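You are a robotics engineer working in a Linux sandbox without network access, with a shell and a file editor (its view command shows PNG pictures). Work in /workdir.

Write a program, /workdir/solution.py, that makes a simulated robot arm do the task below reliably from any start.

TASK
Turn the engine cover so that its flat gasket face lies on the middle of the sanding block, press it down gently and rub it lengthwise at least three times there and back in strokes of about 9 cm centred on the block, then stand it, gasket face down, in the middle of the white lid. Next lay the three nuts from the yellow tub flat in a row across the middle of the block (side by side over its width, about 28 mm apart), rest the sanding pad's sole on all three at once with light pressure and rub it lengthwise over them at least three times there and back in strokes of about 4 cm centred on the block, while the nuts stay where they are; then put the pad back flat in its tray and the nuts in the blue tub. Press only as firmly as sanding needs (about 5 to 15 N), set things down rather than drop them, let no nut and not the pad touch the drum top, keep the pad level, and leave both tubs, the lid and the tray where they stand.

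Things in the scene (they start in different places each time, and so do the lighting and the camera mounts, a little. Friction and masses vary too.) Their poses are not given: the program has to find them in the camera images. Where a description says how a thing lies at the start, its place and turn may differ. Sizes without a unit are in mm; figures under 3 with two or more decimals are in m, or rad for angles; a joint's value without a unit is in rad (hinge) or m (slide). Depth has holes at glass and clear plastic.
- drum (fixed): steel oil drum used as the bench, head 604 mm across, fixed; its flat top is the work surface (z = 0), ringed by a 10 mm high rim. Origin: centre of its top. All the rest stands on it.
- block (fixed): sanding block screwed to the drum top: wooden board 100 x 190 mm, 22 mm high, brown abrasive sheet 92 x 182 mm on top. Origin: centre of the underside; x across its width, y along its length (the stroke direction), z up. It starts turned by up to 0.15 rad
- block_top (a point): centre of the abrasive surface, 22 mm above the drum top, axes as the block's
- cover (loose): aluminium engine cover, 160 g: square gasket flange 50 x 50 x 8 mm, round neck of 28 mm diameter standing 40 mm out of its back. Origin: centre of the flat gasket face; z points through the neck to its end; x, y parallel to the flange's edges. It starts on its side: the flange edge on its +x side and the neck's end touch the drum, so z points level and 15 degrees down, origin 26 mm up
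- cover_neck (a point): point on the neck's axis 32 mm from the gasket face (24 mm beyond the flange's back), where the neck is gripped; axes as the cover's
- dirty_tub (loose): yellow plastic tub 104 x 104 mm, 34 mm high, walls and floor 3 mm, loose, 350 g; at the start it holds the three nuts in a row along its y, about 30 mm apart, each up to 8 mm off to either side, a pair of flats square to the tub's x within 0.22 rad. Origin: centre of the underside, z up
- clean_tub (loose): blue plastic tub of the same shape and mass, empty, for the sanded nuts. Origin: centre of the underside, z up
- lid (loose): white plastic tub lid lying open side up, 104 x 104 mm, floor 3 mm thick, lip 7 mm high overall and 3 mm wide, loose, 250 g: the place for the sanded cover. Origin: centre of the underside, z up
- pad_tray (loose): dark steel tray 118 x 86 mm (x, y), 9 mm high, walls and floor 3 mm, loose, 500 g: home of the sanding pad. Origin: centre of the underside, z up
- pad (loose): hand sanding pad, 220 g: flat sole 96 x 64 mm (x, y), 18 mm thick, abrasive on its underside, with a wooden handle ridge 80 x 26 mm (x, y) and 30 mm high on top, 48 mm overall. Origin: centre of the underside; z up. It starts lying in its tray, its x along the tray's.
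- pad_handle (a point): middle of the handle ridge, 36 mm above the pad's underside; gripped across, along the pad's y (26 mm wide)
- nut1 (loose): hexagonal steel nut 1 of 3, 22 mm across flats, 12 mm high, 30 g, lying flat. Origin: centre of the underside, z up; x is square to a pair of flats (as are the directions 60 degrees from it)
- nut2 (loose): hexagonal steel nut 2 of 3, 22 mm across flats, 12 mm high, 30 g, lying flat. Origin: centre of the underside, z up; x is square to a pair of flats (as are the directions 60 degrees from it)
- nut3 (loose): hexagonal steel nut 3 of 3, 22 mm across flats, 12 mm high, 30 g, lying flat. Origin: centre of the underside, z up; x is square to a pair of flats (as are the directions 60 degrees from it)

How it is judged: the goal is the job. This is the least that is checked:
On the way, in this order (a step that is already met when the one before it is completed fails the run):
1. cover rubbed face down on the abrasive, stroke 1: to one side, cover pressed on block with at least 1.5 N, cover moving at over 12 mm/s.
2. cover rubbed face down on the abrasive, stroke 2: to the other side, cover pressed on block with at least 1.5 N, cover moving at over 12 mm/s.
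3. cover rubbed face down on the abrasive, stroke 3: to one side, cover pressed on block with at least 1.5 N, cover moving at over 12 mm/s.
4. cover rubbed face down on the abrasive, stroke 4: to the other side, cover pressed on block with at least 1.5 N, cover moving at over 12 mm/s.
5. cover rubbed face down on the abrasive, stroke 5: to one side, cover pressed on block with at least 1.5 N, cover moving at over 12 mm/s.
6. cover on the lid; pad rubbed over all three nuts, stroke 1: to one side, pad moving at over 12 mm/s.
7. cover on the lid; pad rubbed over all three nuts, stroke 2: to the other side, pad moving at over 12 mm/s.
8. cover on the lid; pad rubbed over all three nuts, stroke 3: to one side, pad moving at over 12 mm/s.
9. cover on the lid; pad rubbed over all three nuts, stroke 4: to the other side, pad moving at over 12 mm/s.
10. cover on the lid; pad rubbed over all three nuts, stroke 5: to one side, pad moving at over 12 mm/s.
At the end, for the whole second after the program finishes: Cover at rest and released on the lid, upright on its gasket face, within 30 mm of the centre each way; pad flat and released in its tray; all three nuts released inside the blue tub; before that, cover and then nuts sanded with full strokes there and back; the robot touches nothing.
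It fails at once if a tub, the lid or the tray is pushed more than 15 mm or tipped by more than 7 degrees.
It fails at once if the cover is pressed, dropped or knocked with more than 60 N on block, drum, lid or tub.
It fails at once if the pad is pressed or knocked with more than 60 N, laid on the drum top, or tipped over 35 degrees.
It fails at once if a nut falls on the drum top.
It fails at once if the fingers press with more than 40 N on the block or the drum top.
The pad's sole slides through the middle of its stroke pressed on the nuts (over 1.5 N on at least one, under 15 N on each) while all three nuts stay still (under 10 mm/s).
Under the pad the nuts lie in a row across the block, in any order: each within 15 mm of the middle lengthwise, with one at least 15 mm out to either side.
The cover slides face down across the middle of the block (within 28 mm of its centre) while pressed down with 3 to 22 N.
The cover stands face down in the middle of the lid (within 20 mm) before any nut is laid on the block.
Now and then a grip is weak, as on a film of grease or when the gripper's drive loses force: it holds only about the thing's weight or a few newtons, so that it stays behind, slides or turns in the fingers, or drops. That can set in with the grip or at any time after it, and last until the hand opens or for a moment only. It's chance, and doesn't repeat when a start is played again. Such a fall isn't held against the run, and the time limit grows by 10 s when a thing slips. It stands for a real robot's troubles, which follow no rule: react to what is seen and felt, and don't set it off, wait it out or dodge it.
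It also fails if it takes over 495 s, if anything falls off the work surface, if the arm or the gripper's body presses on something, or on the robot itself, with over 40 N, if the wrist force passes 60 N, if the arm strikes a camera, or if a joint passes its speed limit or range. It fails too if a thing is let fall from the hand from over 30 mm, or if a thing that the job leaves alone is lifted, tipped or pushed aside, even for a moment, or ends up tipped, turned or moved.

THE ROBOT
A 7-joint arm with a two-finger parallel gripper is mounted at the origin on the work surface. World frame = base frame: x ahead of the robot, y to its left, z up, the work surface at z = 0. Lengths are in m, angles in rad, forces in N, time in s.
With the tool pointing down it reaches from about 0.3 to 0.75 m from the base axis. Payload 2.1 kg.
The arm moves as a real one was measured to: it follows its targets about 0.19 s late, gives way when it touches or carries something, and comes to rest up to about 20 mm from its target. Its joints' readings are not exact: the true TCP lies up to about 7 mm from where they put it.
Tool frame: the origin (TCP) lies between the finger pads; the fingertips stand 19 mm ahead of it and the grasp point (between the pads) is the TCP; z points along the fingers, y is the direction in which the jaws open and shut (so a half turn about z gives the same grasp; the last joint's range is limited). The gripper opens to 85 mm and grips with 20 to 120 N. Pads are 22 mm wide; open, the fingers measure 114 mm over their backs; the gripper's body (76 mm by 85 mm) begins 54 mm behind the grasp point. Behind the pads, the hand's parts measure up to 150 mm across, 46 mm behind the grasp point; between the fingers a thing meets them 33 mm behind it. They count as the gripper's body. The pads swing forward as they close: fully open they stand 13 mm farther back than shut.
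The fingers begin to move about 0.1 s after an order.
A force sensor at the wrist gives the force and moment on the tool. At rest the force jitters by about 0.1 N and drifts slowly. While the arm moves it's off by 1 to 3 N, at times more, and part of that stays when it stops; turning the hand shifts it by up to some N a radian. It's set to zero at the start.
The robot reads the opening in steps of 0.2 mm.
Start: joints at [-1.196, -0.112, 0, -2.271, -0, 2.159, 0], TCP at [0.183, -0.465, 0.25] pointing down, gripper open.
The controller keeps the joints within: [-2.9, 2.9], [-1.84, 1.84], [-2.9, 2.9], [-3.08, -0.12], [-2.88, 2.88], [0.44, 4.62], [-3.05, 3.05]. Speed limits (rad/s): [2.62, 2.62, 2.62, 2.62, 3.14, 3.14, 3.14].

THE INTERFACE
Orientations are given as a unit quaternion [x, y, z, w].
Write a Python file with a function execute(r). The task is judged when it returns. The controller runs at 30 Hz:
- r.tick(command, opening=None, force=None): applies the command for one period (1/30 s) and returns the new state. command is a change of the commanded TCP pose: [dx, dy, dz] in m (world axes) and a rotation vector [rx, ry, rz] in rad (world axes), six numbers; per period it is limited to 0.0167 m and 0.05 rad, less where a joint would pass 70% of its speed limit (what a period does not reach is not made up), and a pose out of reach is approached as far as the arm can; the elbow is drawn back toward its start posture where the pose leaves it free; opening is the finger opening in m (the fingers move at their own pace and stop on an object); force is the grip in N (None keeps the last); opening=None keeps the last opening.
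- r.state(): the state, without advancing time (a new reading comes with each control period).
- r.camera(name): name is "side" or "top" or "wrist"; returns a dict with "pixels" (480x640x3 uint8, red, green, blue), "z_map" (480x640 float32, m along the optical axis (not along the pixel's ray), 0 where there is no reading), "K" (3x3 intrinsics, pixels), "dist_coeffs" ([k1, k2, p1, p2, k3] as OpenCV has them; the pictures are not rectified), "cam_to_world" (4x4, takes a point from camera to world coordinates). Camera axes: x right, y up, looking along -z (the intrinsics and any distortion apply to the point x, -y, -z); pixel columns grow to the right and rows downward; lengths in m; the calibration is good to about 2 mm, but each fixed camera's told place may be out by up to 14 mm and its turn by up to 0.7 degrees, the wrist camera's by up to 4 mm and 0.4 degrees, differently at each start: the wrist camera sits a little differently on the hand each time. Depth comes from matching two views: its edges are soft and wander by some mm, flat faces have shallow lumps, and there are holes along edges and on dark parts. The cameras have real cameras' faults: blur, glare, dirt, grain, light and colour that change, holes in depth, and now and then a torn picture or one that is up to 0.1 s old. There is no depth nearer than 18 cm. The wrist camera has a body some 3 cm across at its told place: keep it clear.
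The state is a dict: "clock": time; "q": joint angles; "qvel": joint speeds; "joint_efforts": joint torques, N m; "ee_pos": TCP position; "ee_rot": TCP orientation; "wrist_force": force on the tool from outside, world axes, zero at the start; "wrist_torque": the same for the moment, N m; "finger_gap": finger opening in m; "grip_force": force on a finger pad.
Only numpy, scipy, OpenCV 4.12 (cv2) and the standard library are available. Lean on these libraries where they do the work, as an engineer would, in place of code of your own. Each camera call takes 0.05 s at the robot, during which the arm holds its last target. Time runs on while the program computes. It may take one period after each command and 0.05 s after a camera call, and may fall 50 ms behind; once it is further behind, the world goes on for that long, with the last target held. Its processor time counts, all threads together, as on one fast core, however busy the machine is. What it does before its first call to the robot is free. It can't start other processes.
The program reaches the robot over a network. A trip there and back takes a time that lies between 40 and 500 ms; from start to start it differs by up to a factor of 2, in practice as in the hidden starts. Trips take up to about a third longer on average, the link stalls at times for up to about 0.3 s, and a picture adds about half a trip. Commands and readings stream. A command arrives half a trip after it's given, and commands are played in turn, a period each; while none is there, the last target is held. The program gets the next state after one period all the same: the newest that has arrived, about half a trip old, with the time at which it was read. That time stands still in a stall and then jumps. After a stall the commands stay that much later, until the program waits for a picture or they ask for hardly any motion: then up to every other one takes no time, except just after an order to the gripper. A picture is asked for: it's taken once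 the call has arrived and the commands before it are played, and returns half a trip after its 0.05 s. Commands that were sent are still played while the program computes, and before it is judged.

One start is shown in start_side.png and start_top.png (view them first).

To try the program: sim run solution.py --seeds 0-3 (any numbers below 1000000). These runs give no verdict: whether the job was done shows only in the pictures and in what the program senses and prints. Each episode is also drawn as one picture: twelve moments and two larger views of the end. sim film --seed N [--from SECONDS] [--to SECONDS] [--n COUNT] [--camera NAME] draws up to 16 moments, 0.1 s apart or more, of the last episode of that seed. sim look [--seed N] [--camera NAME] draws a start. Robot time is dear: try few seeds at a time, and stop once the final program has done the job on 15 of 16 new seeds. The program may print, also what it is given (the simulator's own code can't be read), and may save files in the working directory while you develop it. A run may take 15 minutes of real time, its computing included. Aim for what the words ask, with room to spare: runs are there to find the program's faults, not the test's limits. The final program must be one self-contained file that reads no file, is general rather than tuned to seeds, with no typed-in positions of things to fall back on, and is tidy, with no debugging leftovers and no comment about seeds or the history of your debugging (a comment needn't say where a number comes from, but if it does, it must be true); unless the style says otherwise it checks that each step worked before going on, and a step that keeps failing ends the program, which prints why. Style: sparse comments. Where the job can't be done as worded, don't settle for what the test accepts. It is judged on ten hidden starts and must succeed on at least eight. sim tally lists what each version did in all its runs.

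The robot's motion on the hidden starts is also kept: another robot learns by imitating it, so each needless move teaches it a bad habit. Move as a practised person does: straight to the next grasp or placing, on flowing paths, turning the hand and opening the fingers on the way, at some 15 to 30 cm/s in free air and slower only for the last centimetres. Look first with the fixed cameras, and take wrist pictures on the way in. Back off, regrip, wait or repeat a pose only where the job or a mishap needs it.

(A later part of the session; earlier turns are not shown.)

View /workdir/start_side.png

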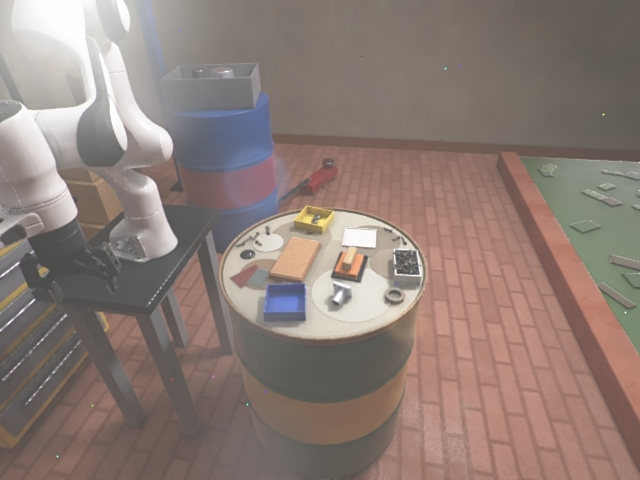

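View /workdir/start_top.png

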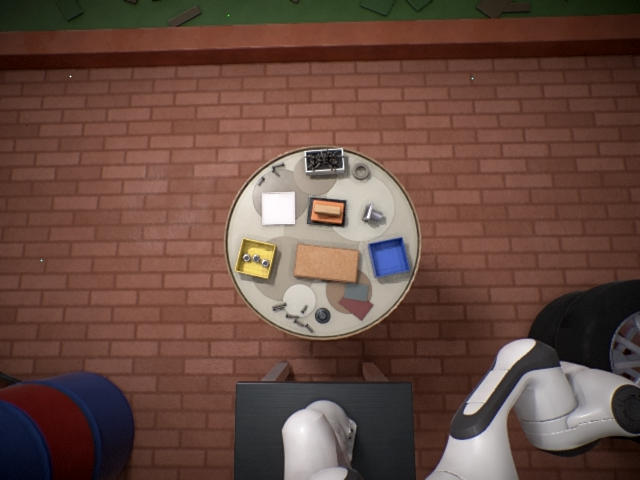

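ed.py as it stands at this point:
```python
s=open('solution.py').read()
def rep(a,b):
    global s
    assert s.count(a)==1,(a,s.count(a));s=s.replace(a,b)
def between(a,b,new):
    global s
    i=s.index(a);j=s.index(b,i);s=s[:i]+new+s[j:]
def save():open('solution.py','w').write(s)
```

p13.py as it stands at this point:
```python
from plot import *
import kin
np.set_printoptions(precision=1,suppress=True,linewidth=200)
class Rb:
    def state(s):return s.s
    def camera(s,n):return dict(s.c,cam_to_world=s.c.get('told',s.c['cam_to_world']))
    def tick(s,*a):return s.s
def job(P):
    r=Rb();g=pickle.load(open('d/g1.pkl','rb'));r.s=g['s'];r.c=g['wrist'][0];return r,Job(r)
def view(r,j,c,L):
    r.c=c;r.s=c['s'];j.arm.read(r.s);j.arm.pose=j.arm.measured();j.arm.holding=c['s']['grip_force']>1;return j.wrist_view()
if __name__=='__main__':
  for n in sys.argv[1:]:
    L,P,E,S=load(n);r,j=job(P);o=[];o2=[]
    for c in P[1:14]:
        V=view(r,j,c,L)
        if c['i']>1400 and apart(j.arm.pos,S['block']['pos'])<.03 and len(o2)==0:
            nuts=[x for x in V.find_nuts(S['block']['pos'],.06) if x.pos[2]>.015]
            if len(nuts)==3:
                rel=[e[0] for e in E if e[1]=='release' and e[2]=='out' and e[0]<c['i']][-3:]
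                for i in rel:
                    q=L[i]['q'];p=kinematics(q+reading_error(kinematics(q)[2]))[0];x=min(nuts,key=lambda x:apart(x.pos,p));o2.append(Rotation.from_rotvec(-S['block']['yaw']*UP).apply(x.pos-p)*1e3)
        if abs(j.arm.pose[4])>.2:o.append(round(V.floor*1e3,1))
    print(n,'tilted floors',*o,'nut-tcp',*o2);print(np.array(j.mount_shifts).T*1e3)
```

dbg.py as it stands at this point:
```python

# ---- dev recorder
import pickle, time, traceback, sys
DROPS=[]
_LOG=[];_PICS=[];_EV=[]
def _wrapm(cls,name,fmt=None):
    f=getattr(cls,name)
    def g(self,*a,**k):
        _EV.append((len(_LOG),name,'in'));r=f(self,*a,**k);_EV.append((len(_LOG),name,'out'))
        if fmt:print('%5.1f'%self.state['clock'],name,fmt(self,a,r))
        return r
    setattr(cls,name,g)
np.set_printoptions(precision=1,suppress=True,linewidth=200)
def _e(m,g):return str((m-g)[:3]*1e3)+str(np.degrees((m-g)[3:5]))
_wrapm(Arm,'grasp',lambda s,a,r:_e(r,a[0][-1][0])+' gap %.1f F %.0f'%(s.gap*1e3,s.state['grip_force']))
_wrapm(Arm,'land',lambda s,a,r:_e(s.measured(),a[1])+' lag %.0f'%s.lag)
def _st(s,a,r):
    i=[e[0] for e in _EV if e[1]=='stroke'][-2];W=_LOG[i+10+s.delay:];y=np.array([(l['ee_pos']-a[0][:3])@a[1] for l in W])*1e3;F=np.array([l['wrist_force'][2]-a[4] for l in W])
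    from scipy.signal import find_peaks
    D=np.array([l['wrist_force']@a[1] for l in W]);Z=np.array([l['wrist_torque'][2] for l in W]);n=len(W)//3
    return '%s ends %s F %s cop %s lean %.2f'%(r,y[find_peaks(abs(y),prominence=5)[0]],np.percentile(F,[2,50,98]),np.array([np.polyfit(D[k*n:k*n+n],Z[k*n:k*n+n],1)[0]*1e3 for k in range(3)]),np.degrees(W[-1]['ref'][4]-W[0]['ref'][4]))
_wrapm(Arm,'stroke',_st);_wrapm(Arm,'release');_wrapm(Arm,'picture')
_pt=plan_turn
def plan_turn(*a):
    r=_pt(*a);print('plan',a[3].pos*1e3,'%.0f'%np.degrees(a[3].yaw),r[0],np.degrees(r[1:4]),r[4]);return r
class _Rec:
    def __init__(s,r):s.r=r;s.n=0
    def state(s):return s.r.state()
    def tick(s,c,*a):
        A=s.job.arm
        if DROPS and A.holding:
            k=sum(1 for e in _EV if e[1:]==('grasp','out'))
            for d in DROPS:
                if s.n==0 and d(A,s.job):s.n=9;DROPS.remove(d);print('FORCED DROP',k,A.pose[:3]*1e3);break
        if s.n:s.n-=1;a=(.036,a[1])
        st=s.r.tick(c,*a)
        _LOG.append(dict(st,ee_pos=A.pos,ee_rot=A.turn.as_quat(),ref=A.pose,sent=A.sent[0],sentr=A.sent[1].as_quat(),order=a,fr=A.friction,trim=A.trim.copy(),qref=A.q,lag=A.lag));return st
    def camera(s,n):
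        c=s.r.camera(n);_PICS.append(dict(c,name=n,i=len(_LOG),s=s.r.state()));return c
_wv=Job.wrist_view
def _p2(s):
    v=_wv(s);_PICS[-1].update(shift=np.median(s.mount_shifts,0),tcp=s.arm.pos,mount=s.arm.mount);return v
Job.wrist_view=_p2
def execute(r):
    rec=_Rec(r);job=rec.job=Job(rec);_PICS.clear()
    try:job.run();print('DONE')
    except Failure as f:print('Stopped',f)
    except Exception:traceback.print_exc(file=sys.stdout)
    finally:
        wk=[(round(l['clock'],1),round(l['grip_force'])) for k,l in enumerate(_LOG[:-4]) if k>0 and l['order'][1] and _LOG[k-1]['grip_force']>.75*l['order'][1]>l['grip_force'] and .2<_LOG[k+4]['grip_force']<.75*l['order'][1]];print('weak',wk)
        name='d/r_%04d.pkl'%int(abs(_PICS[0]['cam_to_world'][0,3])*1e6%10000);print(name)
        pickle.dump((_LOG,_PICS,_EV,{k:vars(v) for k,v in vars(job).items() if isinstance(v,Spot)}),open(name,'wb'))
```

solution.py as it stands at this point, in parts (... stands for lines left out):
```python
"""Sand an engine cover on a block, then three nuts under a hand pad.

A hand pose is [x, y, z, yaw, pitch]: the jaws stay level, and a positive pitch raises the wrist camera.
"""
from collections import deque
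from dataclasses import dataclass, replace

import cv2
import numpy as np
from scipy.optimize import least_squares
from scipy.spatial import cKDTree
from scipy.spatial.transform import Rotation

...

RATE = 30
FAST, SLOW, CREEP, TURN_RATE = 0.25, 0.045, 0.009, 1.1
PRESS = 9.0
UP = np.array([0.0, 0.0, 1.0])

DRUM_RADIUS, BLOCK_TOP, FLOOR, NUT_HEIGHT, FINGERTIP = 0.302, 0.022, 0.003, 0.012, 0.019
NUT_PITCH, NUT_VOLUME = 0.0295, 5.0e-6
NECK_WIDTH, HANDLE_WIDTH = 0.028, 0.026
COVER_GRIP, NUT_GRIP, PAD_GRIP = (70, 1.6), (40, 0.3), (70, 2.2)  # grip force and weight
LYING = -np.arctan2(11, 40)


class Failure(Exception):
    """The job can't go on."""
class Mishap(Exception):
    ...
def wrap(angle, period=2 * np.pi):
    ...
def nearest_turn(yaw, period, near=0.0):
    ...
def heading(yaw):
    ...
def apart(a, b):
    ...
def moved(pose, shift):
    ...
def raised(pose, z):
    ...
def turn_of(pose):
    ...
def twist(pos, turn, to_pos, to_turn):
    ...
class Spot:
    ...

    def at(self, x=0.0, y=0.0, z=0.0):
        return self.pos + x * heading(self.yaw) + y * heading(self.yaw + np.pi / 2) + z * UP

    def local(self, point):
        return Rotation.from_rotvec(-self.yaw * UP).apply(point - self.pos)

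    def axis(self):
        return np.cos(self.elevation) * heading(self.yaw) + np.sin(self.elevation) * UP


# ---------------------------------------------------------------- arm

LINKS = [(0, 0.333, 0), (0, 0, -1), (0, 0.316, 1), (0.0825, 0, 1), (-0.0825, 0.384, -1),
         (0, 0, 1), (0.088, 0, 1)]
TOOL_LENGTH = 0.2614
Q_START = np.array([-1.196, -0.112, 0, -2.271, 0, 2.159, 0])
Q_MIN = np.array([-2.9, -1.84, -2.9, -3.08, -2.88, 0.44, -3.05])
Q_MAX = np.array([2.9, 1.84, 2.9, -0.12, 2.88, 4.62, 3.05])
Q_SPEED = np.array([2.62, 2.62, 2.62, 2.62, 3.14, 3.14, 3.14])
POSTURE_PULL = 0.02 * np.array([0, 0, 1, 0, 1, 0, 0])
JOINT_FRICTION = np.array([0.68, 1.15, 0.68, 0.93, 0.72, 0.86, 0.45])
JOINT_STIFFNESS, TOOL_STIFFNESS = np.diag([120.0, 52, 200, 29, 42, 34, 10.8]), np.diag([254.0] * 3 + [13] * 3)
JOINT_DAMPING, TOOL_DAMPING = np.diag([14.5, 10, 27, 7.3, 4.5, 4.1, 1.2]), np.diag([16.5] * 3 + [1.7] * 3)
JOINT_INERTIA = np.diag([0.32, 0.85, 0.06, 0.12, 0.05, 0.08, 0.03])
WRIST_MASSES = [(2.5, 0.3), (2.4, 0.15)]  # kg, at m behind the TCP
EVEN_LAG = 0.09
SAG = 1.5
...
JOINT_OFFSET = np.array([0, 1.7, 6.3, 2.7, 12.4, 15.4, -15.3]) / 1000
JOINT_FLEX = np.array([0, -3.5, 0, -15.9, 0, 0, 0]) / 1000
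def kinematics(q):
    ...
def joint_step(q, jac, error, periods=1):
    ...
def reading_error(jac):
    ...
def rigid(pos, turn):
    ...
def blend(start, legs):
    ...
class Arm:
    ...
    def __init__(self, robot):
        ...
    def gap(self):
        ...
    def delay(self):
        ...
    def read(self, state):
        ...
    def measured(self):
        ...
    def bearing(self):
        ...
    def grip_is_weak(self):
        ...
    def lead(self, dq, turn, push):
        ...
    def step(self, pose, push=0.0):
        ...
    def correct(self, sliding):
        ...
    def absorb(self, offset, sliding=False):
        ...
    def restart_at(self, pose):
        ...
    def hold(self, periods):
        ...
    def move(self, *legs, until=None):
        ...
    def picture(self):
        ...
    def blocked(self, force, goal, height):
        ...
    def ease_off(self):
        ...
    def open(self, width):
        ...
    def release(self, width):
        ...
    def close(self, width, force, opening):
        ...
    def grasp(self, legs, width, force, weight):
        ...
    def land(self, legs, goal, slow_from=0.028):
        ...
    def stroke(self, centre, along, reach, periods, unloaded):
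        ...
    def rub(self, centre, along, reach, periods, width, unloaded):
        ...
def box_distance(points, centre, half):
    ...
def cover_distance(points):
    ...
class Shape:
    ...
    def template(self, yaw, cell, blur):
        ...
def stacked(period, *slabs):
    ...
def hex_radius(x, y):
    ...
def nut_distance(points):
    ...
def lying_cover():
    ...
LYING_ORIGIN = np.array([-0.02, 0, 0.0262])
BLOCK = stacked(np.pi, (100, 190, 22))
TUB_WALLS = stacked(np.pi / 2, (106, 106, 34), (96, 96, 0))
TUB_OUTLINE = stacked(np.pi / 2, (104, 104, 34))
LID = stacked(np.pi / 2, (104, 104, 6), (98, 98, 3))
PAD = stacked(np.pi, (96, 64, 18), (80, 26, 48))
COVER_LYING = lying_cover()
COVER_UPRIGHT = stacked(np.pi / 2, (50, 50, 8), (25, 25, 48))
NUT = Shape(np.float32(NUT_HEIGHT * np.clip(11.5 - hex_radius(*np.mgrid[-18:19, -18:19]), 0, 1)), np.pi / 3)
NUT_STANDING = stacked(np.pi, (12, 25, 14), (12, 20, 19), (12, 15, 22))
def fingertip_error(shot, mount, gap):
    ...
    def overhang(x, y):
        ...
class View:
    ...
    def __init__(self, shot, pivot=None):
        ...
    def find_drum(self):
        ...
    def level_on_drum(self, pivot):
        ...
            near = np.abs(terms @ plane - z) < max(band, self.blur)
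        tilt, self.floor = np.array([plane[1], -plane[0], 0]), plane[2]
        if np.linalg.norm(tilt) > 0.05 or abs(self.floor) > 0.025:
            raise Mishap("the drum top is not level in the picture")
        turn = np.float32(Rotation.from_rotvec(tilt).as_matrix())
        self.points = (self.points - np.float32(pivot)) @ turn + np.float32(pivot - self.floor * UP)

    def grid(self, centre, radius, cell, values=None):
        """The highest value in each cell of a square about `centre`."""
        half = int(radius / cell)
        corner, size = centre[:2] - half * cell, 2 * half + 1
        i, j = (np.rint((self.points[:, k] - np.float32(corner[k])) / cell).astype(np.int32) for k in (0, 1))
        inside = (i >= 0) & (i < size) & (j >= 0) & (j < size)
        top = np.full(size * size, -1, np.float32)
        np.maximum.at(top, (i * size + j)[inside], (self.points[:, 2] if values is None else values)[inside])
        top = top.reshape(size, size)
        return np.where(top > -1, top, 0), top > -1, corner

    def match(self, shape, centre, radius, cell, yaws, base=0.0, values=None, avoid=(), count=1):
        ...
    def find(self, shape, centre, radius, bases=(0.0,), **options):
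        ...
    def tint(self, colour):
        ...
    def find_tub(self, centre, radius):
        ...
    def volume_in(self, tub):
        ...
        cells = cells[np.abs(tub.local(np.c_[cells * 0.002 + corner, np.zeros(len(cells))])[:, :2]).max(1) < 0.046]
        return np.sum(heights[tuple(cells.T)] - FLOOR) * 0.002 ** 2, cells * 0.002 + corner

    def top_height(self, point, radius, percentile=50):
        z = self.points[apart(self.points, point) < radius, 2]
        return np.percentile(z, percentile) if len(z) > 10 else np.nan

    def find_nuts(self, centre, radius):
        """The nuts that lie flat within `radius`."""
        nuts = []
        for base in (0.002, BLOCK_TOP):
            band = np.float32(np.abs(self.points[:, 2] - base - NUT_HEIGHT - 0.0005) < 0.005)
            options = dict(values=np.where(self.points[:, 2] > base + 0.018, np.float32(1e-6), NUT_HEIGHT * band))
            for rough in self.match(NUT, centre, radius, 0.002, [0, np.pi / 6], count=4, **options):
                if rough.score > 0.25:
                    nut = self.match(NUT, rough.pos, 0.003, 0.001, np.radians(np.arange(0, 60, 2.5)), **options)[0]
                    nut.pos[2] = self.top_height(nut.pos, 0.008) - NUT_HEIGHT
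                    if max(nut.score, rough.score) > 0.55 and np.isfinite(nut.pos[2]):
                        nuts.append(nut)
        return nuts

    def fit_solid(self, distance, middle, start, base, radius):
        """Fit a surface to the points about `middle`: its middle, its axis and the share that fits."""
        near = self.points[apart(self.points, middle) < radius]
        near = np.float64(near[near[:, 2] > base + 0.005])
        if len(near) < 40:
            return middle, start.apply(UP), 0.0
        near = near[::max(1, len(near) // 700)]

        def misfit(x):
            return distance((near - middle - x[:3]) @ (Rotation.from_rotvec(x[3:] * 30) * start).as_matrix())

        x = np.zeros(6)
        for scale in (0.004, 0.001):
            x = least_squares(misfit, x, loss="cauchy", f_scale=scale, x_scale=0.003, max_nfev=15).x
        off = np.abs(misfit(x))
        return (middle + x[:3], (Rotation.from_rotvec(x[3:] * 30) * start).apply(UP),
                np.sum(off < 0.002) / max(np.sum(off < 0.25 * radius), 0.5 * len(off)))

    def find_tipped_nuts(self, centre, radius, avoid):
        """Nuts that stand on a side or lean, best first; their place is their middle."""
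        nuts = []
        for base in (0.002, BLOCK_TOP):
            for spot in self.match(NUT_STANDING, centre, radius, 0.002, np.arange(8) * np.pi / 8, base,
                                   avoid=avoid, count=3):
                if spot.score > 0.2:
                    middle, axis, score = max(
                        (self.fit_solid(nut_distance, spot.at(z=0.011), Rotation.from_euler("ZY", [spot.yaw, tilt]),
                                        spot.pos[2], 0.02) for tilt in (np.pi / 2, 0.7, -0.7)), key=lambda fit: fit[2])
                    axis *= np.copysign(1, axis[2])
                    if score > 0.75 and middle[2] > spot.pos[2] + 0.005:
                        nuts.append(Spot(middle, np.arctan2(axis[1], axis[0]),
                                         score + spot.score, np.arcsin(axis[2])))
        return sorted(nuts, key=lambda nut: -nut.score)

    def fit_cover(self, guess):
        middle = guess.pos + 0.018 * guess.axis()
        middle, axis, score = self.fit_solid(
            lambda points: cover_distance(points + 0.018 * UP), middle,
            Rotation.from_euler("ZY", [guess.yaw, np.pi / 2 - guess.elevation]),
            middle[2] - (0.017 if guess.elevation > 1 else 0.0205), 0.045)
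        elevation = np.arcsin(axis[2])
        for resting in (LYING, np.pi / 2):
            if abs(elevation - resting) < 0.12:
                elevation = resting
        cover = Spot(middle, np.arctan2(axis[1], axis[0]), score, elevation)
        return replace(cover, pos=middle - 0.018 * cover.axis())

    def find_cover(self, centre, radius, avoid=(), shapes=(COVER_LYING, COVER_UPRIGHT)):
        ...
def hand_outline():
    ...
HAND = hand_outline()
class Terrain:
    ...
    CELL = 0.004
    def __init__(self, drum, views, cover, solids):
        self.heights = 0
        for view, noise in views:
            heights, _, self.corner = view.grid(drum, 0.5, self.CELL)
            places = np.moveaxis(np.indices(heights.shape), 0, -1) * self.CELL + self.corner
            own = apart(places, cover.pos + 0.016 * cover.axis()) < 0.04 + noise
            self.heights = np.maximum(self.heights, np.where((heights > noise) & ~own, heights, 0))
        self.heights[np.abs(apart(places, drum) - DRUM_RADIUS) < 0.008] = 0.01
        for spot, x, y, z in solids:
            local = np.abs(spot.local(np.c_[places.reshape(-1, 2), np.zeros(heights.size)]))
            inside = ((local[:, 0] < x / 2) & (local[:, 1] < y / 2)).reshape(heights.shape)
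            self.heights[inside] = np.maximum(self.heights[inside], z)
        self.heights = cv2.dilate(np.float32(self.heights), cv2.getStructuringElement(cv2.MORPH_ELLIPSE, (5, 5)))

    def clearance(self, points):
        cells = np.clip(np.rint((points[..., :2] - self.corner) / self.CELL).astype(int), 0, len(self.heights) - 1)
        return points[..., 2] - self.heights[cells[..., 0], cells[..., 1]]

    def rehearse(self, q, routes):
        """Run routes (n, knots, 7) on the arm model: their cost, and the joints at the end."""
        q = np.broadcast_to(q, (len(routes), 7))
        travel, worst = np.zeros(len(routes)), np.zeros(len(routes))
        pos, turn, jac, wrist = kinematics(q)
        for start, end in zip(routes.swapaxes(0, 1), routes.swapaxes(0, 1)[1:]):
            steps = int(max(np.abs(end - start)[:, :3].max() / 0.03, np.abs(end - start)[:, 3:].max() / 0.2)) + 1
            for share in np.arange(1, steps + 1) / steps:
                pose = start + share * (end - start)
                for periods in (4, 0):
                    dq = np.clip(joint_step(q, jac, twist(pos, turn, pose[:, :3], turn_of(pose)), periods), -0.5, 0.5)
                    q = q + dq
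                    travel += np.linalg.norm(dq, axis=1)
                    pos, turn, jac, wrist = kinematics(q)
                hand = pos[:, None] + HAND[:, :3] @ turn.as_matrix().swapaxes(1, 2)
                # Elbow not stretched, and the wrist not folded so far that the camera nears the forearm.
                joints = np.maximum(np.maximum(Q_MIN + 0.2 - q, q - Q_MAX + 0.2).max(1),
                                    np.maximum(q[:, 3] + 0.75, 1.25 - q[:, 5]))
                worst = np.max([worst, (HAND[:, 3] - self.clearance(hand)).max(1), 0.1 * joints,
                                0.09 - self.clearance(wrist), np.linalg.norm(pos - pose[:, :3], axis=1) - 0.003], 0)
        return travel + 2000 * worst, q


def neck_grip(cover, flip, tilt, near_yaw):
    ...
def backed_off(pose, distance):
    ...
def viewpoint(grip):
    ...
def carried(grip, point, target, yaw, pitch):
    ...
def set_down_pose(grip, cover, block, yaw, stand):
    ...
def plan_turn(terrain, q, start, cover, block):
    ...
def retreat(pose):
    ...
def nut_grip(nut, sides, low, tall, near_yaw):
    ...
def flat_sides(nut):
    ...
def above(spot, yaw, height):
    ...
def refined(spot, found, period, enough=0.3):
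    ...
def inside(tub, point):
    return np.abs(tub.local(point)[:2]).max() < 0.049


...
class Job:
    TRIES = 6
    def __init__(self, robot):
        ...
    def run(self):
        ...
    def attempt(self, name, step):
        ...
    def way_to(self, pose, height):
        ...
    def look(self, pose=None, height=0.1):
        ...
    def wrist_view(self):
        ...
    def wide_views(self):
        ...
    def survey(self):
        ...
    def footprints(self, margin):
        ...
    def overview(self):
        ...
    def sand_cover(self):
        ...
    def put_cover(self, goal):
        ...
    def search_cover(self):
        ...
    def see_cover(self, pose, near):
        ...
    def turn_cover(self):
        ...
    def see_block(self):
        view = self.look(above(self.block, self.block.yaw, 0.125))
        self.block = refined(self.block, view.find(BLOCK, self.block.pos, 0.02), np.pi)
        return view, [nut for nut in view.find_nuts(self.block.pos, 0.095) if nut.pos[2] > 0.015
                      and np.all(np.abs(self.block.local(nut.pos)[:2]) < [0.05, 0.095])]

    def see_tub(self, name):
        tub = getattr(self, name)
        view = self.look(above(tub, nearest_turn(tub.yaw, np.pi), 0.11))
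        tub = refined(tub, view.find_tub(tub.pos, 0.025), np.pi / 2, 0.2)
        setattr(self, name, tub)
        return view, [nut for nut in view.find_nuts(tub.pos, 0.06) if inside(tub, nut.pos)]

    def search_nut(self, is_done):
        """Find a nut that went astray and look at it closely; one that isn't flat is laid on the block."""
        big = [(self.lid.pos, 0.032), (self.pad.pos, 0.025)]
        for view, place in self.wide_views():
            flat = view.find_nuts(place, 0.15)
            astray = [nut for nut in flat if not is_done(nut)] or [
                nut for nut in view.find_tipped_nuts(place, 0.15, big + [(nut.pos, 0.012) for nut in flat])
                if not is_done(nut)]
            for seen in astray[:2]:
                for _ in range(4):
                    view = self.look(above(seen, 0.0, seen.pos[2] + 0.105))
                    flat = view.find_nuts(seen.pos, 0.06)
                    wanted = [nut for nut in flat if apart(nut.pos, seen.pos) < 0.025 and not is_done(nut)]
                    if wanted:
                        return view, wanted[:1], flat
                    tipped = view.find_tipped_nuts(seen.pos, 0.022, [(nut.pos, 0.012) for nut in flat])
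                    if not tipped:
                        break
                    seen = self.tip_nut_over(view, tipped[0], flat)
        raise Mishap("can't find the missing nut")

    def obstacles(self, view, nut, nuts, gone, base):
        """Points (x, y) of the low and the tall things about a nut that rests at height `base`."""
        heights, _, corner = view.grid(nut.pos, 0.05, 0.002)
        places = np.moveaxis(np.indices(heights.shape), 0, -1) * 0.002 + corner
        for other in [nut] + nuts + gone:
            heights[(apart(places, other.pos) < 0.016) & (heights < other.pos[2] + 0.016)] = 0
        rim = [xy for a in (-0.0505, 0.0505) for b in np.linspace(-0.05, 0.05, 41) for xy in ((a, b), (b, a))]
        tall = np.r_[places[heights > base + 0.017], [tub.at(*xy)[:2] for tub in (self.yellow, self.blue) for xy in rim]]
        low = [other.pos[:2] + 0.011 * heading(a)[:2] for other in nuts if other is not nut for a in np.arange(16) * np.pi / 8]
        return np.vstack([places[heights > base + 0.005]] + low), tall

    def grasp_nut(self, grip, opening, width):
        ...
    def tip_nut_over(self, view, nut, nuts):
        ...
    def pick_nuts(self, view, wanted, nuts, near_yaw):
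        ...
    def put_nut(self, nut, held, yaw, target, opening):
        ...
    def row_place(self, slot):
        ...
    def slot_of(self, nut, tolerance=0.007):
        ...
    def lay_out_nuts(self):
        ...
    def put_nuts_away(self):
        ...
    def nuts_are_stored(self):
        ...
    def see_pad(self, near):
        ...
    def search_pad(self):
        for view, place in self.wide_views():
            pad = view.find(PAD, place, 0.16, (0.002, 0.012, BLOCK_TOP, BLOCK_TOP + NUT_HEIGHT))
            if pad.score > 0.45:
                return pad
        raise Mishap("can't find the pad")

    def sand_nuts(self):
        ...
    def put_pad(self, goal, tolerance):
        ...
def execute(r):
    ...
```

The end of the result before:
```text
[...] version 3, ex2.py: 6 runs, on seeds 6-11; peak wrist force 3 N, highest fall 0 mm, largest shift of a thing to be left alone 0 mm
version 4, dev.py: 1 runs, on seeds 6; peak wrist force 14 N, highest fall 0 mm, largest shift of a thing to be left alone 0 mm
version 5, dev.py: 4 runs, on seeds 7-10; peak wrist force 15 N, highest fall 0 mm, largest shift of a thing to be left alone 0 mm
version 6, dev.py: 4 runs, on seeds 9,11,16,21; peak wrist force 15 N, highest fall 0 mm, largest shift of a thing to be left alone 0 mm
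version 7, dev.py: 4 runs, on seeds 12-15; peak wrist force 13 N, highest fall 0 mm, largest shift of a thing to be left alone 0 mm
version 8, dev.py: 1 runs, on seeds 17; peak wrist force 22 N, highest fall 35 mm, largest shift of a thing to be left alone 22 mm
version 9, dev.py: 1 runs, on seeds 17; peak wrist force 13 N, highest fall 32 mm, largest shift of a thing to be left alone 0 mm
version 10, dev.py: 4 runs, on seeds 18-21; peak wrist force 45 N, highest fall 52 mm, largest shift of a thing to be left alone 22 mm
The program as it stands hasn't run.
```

```bash
cd /workdir && sed -n 935,1000p solution.py; cat plot.py v.py; sim --help; sim run --help
```

View /workdir/start_top.png

```text
            mount[2, 3] += view.floor
            step = np.r_[-fingertip_error(shot, mount, self.arm.gap), view.floor]
            self.mount_shifts.append(shift + step)
            view.points += np.float32(hand[:3, :2] @ (np.median(self.mount_shifts, 0) - shift)[:2])
        return view

    def wide_views(self):
        """Views from higher up, the first of where a thing was last held."""
        near = np.r_[self.mishap_at[:2], 0]
        places = [self.drum + 0.14 * heading(a) for a in np.radians([45, 135, 225, 315])]
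        for place in [near + 0.15 * (self.drum - near)] + sorted(places, key=lambda place: apart(place, near)):
            yield self.look(np.r_[place[:2] + [0.02, 0], 0.21, 0, 0], 0.12), place

    def survey(self):
        view = self.top = View(self.robot.camera("side" if self.tries % 3 == 2 else "top"))
        self.drum = view.drum
        self.block = view.find(BLOCK, self.drum, 0.24)
        self.pad = view.find(PAD, self.drum, 0.26, avoid=[(self.block.pos, 0.08)])
        taken = [(self.block.at(y=y), 0.08) for y in (-0.05, 0, 0.05)] + [(self.pad.pos, 0.07)]
        self.blue, self.yellow = (view.find(TUB_OUTLINE, self.drum, 0.26, values=0.034 * view.tint(colour), avoid=taken)
                                  for colour in ("blue", "yellow"))
        self.cover = view.find_cover(self.drum, 0.28, self.footprints(0.01))
        for name in ("block", "pad", "blue", "yellow", "cover"):
            if getattr(self, name).score < 0.45 - 0.06 * self.tries:
                raise Mishap(f"can't see the {name}" + " tub" * (name in ("blue", "yellow")))
        self.block.yaw = wrap(self.block.yaw, np.pi)
        self.mishap_at = self.block.pos

        # The row of nuts shows as a band that is not yellow.
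        local = np.abs(self.yellow.local(view.points)[:, :2])
        nuts = local[(local.max(1) < 0.04) & (view.tint("yellow") < 0.5)]
        if len(nuts) and nuts[:, 1].mean() > nuts[:, 0].mean():
            self.yellow.yaw += np.pi / 2

    def footprints(self, margin):
        return [(self.block.at(y=y), 0.05 + margin) for y in (-0.05, 0, 0.05)] + [
            (self.pad.pos, 0.043 + margin), (self.blue.pos, 0.052 + margin), (self.yellow.pos, 0.052 + margin)]

    def overview(self):
        """One wrist picture on the way to the cover; the lid is too flat and pale for the fixed cameras."""
        self.arm.open(0.056)
        sideways = np.clip(self.cover.pos[1] - self.drum[1], -0.08, 0.03)
        shift = [(0.02, sideways), (0.06, 0.1), (-0.08, 0.0), (0.06, -0.1)][self.tries % 4]
        view = self.look(np.r_[self.drum[:2] + shift, 0.3, 0, 0])
        self.block = refined(self.block, view.find(BLOCK, self.block.pos, 0.04), np.pi)
        self.pad = refined(self.pad, view.find(PAD, self.pad.pos, 0.04, (FLOOR,)), np.pi)
        self.blue = refined(self.blue, view.find_tub(self.blue.pos, 0.04), np.pi / 2)
        self.yellow = refined(self.yellow, view.find_tub(self.yellow.pos, 0.04), np.pi / 2)
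        self.lid = view.find(LID, self.drum, 0.26, avoid=self.footprints(0.035))
        if self.lid.score < 0.3:
            raise Mishap("can't see the lid")
        cover = view.find_cover(self.cover.pos, 0.05, self.footprints(0.005), [COVER_LYING])
        if cover.score < 0.5:
            cover = view.find_cover(self.drum, 0.28, self.footprints(0.005), [COVER_LYING])
        if cover.score < 0.5:
            raise Mishap("can't see the cover")
        solids = [(self.block, 0.1, 0.19, BLOCK_TOP), (self.blue, 0.104, 0.104, 0.034),
                  (self.yellow, 0.104, 0.104, 0.034), (self.lid, 0.104, 0.104, 0.007),
                  (self.pad, 0.118, 0.086, 0.009), (self.pad, 0.096, 0.064, 0.021), (self.pad, 0.08, 0.026, 0.051)]
        self.terrain = Terrain(self.drum, [(self.top, 0.022), (view, 0.006)], cover, solids)
        self.cover = cover

    # ---- cover

    def sand_cover(self):
        if self.tries:
import pickle,sys,numpy as np,cv2
from solution import *
def load(n):return pickle.load(open(f'd/r_{n}.pkl','rb'))
def panel(t,ys,title,lim=None,W=1800,H=170):
    im=np.full((H,W,3),255,np.uint8);ys=np.array(ys,float);lo,hi=lim or (ys.min(),ys.max()+1e-6)
    X=lambda x:(x-t[0])/(t[-1]-t[0])*(W-50)+45;Y=lambda y:H-8-(np.clip(y,lo,hi)-lo)/(hi-lo)*(H-16)
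    for v in np.linspace(lo,hi,5):cv2.line(im,(45,int(Y(v))),(W,int(Y(v))),(215,)*3);cv2.putText(im,'%.3g'%v,(0,int(Y(v))+4),0,.4,(0,0,0))
    for v in range(int(t[0])+1,int(t[-1])+1):cv2.line(im,(int(X(v)),0),(int(X(v)),H),(230,)*3);cv2.putText(im,str(v),(int(X(v)),H-1),0,.35,(0,0,0))
    for y,c in zip(ys,[(0,0,220),(0,150,0),(220,0,0),(0,0,0)]):cv2.polylines(im,[np.c_[X(t),Y(y)].astype(np.int32)],False,c,1,cv2.LINE_AA)
    cv2.putText(im,title,(55,18),0,.5,(0,0,0));return im
if __name__=='__main__':
    L,P,E,S=load(sys.argv[1]);a,b=map(float,sys.argv[2:4]);g=lambda k:np.array([l[k] for l in L]);t=g('clock');m=(t>a)&(t<b)
    ref=g('ref');ix=np.maximum(np.arange(len(L))-np.round(g('lag')).astype(int),0);p=g('ee_pos');rd=ref[ix]
    er=np.degrees((Rotation.from_quat(g('ee_rot'))*turn_of(rd).inv()).as_rotvec())
    cv2.imwrite('m.png',np.vstack([panel(t[m],[p[m,0]*1e3,rd[m,0]*1e3],'x'),panel(t[m],[p[m,1]*1e3,rd[m,1]*1e3],'y'),panel(t[m],[p[m,2]*1e3,rd[m,2]*1e3],'z',(0,140)),panel(t[m],(p-rd[:,:3])[m].T*1e3,'err',(-10,10)),panel(t[m],er[m].T,'rot err',(-2,2)),panel(t[m],g('wrist_force')[m].T,'F',(-10,20)),panel(t[m],g('wrist_torque')[m].T,'M',(-2,2)),panel(t[m],[g('finger_gap')[m]*1e3,g('grip_force')[m]],'gap',(0,80)),panel(t[m],g('trim')[m][:,[0,1,3,5]].T,'trim 1 2 4 6',(-2,2))]))
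import pickle,cv2,numpy as np
def cloud(c):
    K=c['K'];u,v=np.meshgrid(np.arange(640.),np.arange(480.))
    n=cv2.undistortPoints(np.stack([u,v],-1).reshape(-1,1,2),K,np.array(c['dist_coeffs'])).reshape(480,640,2)
    z=c['z_map'];P=np.stack([n[...,0]*z,-n[...,1]*z,-z],-1);T=c['cam_to_world']
    W=P@T[:3,:3].T+T[:3,3];W[z==0]=np.nan;return W
def hv(z,lo=-.015,hi=.055):
    im=cv2.applyColorMap(np.clip((np.nan_to_num(z)-lo)/(hi-lo)*255,0,255).astype(np.uint8),cv2.COLORMAP_TURBO);im[np.isnan(z)]=0;return im
if __name__=='__main__':
    d=pickle.load(open('d/g1.pkl','rb'))
    rows=[]
    for n,(x,y) in [('top',(205,140)),('side',(215,170))]:
        r=[d[n][0]['pixels'][...,::-1]]+[hv(cloud(c)[...,2]) for c in d[n]]
        rows.append(np.hstack([cv2.resize(i[y:y+220,x:x+220],None,fx=3,fy=3,interpolation=cv2.INTER_NEAREST) for i in r]))
    cv2.imwrite('m.png',np.vstack(rows))
    from scipy.spatial.transform import Rotation as R
    s=d['s'];T=np.eye(4);T[:3,:3]=R.from_quat(s['ee_rot']).as_matrix();T[:3,3]=s['ee_pos']
    print(T,np.linalg.inv(T)@d['wrist'][0]['cam_to_world'])
usage: sim [-h] {run,look,film,tally} ...

positional arguments:
  {run,look,film,tally}

options:
  -h, --help            show this help message and exit
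usage: sim run [-h] [--seeds SEEDS] [--film] program

positional arguments:
  program

options:
  -h, --help     show this help message and exit
  --seeds SEEDS
  --film
```

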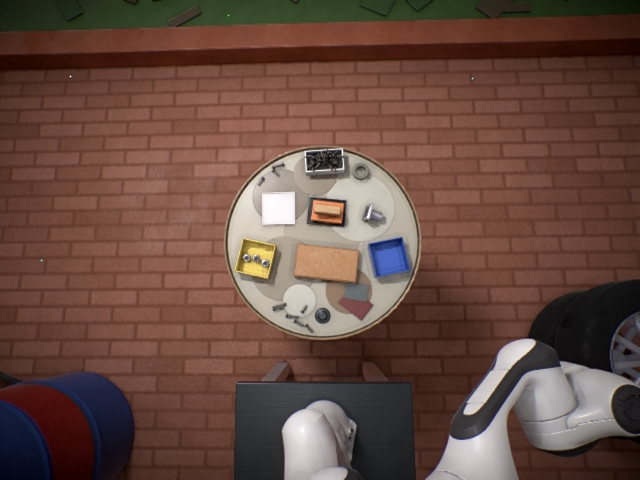

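```bash
cd /workdir && cp solution.py v3.py && cat > e.py <<'EOF'
import ed
from ed import rep,between
rep("from collections import deque\n","from collections import deque\nfrom copy import copy\n")
rep('''    def axis(self):
''','''    def spans(self, points, x, y):
        """Whether points lie over the rectangle of this size about the origin."""
        local = np.abs(self.local(points))
        return (local[..., 0] < x / 2) & (local[..., 1] < y / 2)

    def axis(self):
''')
rep('''    def grid(self, centre''','''    def part(self, keep):
        view = copy(self)
        view.points, view.colours = self.points[keep], self.colours[keep]
        return view

    def grid(self, centre''')
between("    def find_nuts(self","    def fit_solid",'''    def find_nuts(self, centre, radius, base):
        """The nuts that lie flat at about the height `base`."""
        band = np.float32(np.abs(self.points[:, 2] - base - NUT_HEIGHT - 0.0005) < 0.005)
        values = np.where(self.points[:, 2] > base + 0.018, np.float32(1e-6), NUT_HEIGHT * band)
        nuts = []
        for rough in self.match(NUT, centre, radius, 0.002, [0, np.pi / 6], values=values, count=5):
            if rough.score > 0.25:
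                nut = self.match(NUT, rough.pos, 0.003, 0.001, np.radians(np.arange(0, 60, 2.5)), values=values)[0]
                nut.pos[2] = self.top_height(nut.pos, 0.008) - NUT_HEIGHT
                if max(nut.score, rough.score) > 0.55 and np.isfinite(nut.pos[2]):
                    nuts.append(nut)
        return nuts

''')
between("    def find_tipped_nuts","    def fit_cover",'''    def find_tipped_nuts(self, centre, radius, base, avoid):
        """Nuts that stand on a side or lean; their place is their middle."""
        nuts = []
        for spot in self.match(NUT_STANDING, centre, radius, 0.002, np.arange(8) * np.pi / 8, base,
                               avoid=avoid, count=2):
            if spot.score > 0.2:
                middle, axis, score = max(
                    (self.fit_solid(nut_distance, spot.at(z=0.011), Rotation.from_euler("ZY", [spot.yaw, tilt]),
                                    base, 0.02) for tilt in (np.pi / 2, 0.7, -0.7)), key=lambda fit: fit[2])
                axis *= np.copysign(1, axis[2])
                if score > 0.75 and middle[2] > base + 0.005:
                    nuts.append(Spot(middle, np.arctan2(axis[1], axis[0]), score, np.arcsin(axis[2])))
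        return nuts

''')
between("        for spot, x, y, z in solids:","    def rehearse",'''        self.clutter, cells = self.heights > 0, np.c_[places.reshape(-1, 2), np.zeros(heights.size)]
        for spot, x, y, z in solids:
            self.heights = np.maximum(self.heights, z * spot.spans(cells, x, y).reshape(heights.shape))
            self.clutter &= ~spot.spans(cells, x + 0.05, y + 0.05).reshape(heights.shape)
        disc = cv2.getStructuringElement(cv2.MORPH_ELLIPSE, (5, 5))
        self.heights = cv2.dilate(np.float32(self.heights), disc)
        self.clutter = cv2.dilate(np.uint8(self.clutter), disc) > 0

    def cells(self, points):
        cells = np.clip(np.rint((points[..., :2] - self.corner) / self.CELL).astype(int), 0, len(self.heights) - 1)
        return cells[..., 0], cells[..., 1]

    def clearance(self, points):
        return points[..., 2] - self.heights[self.cells(points)]

''')
rep('''    return np.abs(tub.local(point)[:2]).max() < 0.049''','''    return tub.spans(point, 0.098, 0.098)''')
rep('''        return view, [nut for nut in view.find_nuts(self.block.pos, 0.095) if nut.pos[2] > 0.015
                      and np.all(np.abs(self.block.local(nut.pos)[:2]) < [0.05, 0.095])]''','''        nuts = view.find_nuts(self.block.pos, 0.095, BLOCK_TOP)
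        return view, [nut for nut in nuts if self.block.spans(nut.pos, 0.1, 0.19)]''')
rep("view.find_nuts(tub.pos, 0.06)","view.find_nuts(tub.pos, 0.06, LOW)")
rep("NUT_PITCH, NUT_VOLUME = 0.0295, 5.0e-6\n","LOW = 0.002  # between the drum top and a tub's floor\nNUT_PITCH, NUT_VOLUME = 0.0295, 5.0e-6\n")
rep("(0.002, 0.012, BLOCK_TOP,","(LOW, 0.012, BLOCK_TOP,")
between("    def search_nut","    def obstacles",'''    def loose_nuts(self, view, centre, radius):
        """The flat and the tipped nuts in a view, nearest first; what else stands there is left out."""
        view = view.part(apart(view.points, centre) < radius + 0.03)
        points = view.points
        over_block = self.block.spans(points, 0.106, 0.196)
        known = self.terrain.clutter[self.terrain.cells(points)] | self.pad.spans(points, 0.104, 0.072)
        known |= apart(points, self.lid.pos) < 0.04
        for tub in (self.yellow, self.blue):
            known |= tub.spans(points, 0.11, 0.11) & ~tub.spans(points, 0.094, 0.094) & (points[:, 2] > 0.017)
        flat, tipped = [], []
        for base, keep in ((LOW, ~known & ~(over_block & (points[:, 2] > 0.017))), (BLOCK_TOP, over_block)):
            part = view.part(keep)
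            flat += part.find_nuts(centre, radius, base)
            tipped += part.find_tipped_nuts(centre, radius, base, [(nut.pos, 0.012) for nut in flat])
        return [sorted(nuts, key=lambda nut: apart(nut.pos, centre)) for nuts in (flat, tipped)]

    def search_nut(self, is_done):
        """Find a nut that went astray and look at it closely; one that isn't flat is laid on the block."""
        for view, place in self.wide_views(0.14):
            flat, tipped = self.loose_nuts(view, place, 0.15)
            for seen in [nut for nut in flat + tipped if not is_done(nut)][:2]:
                for _ in range(4):
                    view = self.look(above(seen, 0.0, seen.pos[2] + 0.105))
                    flat, tipped = self.loose_nuts(view, seen.pos, 0.06)
                    for nut in flat:
                        if apart(nut.pos, seen.pos) < 0.025 and not is_done(nut):
                            return view, [nut], flat
                    if not tipped or apart(tipped[0].pos, seen.pos) > 0.025 or is_done(tipped[0]):
                        break
                    seen = self.tip_nut_over(view, tipped[0], flat)
        raise Mishap("can't find the missing nut")

''')
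between("    def wide_views","    def survey",'''    def wide_views(self, first_height=0.21):
        """A view of where a thing was last held, then views of the whole drum."""
        near = np.r_[self.mishap_at[:2], 0]
        places = [self.drum + 0.14 * heading(a) for a in np.radians([45, 135, 225, 315])]
        places.sort(key=lambda place: apart(place, near))
        for place, height in zip([near + 0.1 * (self.drum - near)] + places, [first_height] + [0.21] * 4):
            yield self.look(np.r_[place[:2] + [0.02, 0], height, 0, 0], 0.12), place

''')
ed.save()
s=open('dbg.py').read()
s=s.replace("c=s.r.camera(n);_PICS.append(dict(c,name=n,i=len(_LOG),s=s.r.state()));return c","c=s.r.camera(n);_PICS.append(dict(c,name=n,i=len(_LOG),s=s.r.state()));return c")
s=s.replace("        pickle.dump((_LOG,_PICS,_EV,{k:vars(v) for k,v in vars(job).items() if isinstance(v,Spot)}),open(name,'wb'))",
"""        for c in _PICS:c['pixels']=cv2.imencode('.jpg',c['pixels'])[1];c['z_map']=cv2.imencode('.png',np.uint16(np.clip(c['z_map'],0,6)*1e4))[1]
        pickle.dump((_LOG,_PICS[:70],_EV,dict({k:vars(v) for k,v in vars(job).items() if isinstance(v,Spot)},terrain=vars(job.terrain))),open(name,'wb'))""")
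s=s.replace("DROPS=[]","DROPS=[];SKIP=[]\n_at=Job.attempt\nJob.attempt=lambda s,n,f:None if n in SKIP else _at(s,n,f)")
open('dbg.py','w').write(s)
s=open('plot.py').read()
s=s.replace("def load(n):return pickle.load(open(f'd/r_{n}.pkl','rb'))","""def load(n):
    d=pickle.load(open(f'd/r_{n}.pkl','rb'))
    for c in d[1]:
        if c['pixels'].ndim<3:c['pixels']=cv2.imdecode(c['pixels'],1);c['z_map']=np.float32(cv2.imdecode(c['z_map'],-1))/1e4
    return d""")
open('plot.py','w').write(s)
EOF
python3 e.py
cat > drops.sh <<'EOF'
cat solution.py dbg.py > dev.py; echo "DROPS+=[$2];SKIP+=[$3]" >> dev.py; sim run dev.py --seeds $1
EOF
cat > p15.py <<'EOF'
from p13 import *
from v import hv
import time
L,P,E,S=load(sys.argv[1]);r,j=job(P);ims=[]
for k,v in S.items():
    if k=='terrain':j.terrain=Terrain.__new__(Terrain);vars(j.terrain).update(v)
    else:setattr(j,k,Spot(**v))
for c in P[1:]:
    V=view(r,j,c,L)
    if float(sys.argv[2])<c['s']['clock']<float(sys.argv[3]):
        p=j.arm.pos;h,v,co=V.grid(p,.12,.001);im=cv2.resize(hv(np.where(v,h,np.nan)),(480,480))
        t=time.time();fl,tp=j.loose_nuts(V,p,.15)
        print('%.1f'%c['s']['clock'],'%.2fs'%(time.time()-t),p*1e3,[(x.pos*1e3,'%.2f'%x.score) for x in fl],'TIP',[(x.pos*1e3,'%.2f %.2f'%(x.score,x.elevation)) for x in tp])
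        for x in fl+tp:cv2.circle(im,tuple(((x.pos[:2]-co)[::-1]*2000).astype(int)),24,(255,255,255) if x.elevation>1.57 else (255,0,255))
        ims.append(np.vstack([cv2.resize(c['pixels'][...,::-1],(480,360)),im]))
ims=ims[:8];ims+=[ims[0]*0]*(8-len(ims));cv2.imwrite('m.png',np.vstack([np.hstack(ims[:4]),np.hstack(ims[4:])]))
EOF
sh drops.sh 19,21 "lambda A,j:A.weight==.3 and len(j.free_slots)==2 and A.pose[2]>.08 and apart(A.pose,j.block.pos)<.11" "'sanding the cover','sanding the nuts','putting the nuts away'"
```

```text
seed 19: ran (55.34 s, 2.23 s of it while the program computed)
  peaks (forces smoothed over 0.04 s; joint_speed as a share of its limit): {'wrist_N': 8.09, 'joint_speed': 0.48}
  printed:
     11.6 grasp [-0.1 -0.3 -0.1][-0.2  0. ] gap 20.6 F 39
     15.6 land [ 1.6 -1.  -2.5][ 0.1 -0.3] lag 18
     19.9 grasp [-1.3  1.4 -0.4][ 0.  -0.1] gap 20.6 F 40
    FORCED DROP 2 [457.2  96.2  90. ]
    23 s, laying out the nuts: it slipped out of the fingers
     30.0 grasp [-0.3  0.   0. ][-0.  -0.1] gap 20.4 F 40
     33.6 land [ 0.5 -1.4 -0.7][ 0.  -0.2] lag 18
     47.4 grasp [ 0.1  0.5 -0.4][-0.1 -0.4] gap 20.6 F 40
     51.4 land [ 0.4 -1.3 -0.7][ 0.4 -0.2] lag 18
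    DONE
    weak [(12.1, 14)]
    d/r_2037.pkl
seed 21: ran (119.44 s, 5.74 s of it while the program computed)
  peaks (forces smoothed over 0.04 s; joint_speed as a share of its limit): {'wrist_N': 8.87, 'joint_speed': 0.4}
  printed:
     11.0 grasp [ 0.2  0.  -0.2][ 0. -0.] gap 20.7 F 39
     14.9 land [ 0.3 -0.7 -1.7][ 0. -0.] lag 17
     19.1 grasp [ 0.3 -0.1 -0.3][ 0.1 -0. ] gap 20.6 F 39
    FORCED DROP 2 [460.4 101.9  90. ]
    22 s, laying out the nuts: it slipped out of the fingers
     28.7 grasp [-0.1  1.1  0.3][ 0.1 -0.1] gap 20.6 F 40
     32.4 land [ 0.4 -1.  -1.4][ 0.2 -0.1] lag 16
    49 s, laying out the nuts: can't find the missing nut
    66 s, laying out the nuts: can't find the missing nut
    83 s, laying out the nuts: can't find the missing nut
    100 s, laying out the nuts: can't find the missing nut
    117 s, laying out the nuts: can't find the missing nut
    Stopped laying out the nuts keeps failing: can't find the missing nut
    weak []
    d/r_6079.pkl
seed 19 drawn, picture: /workdir/pics/film_29_19.png
seed 21 drawn, picture: /workdir/pics/film_29_21.png
2 run
```

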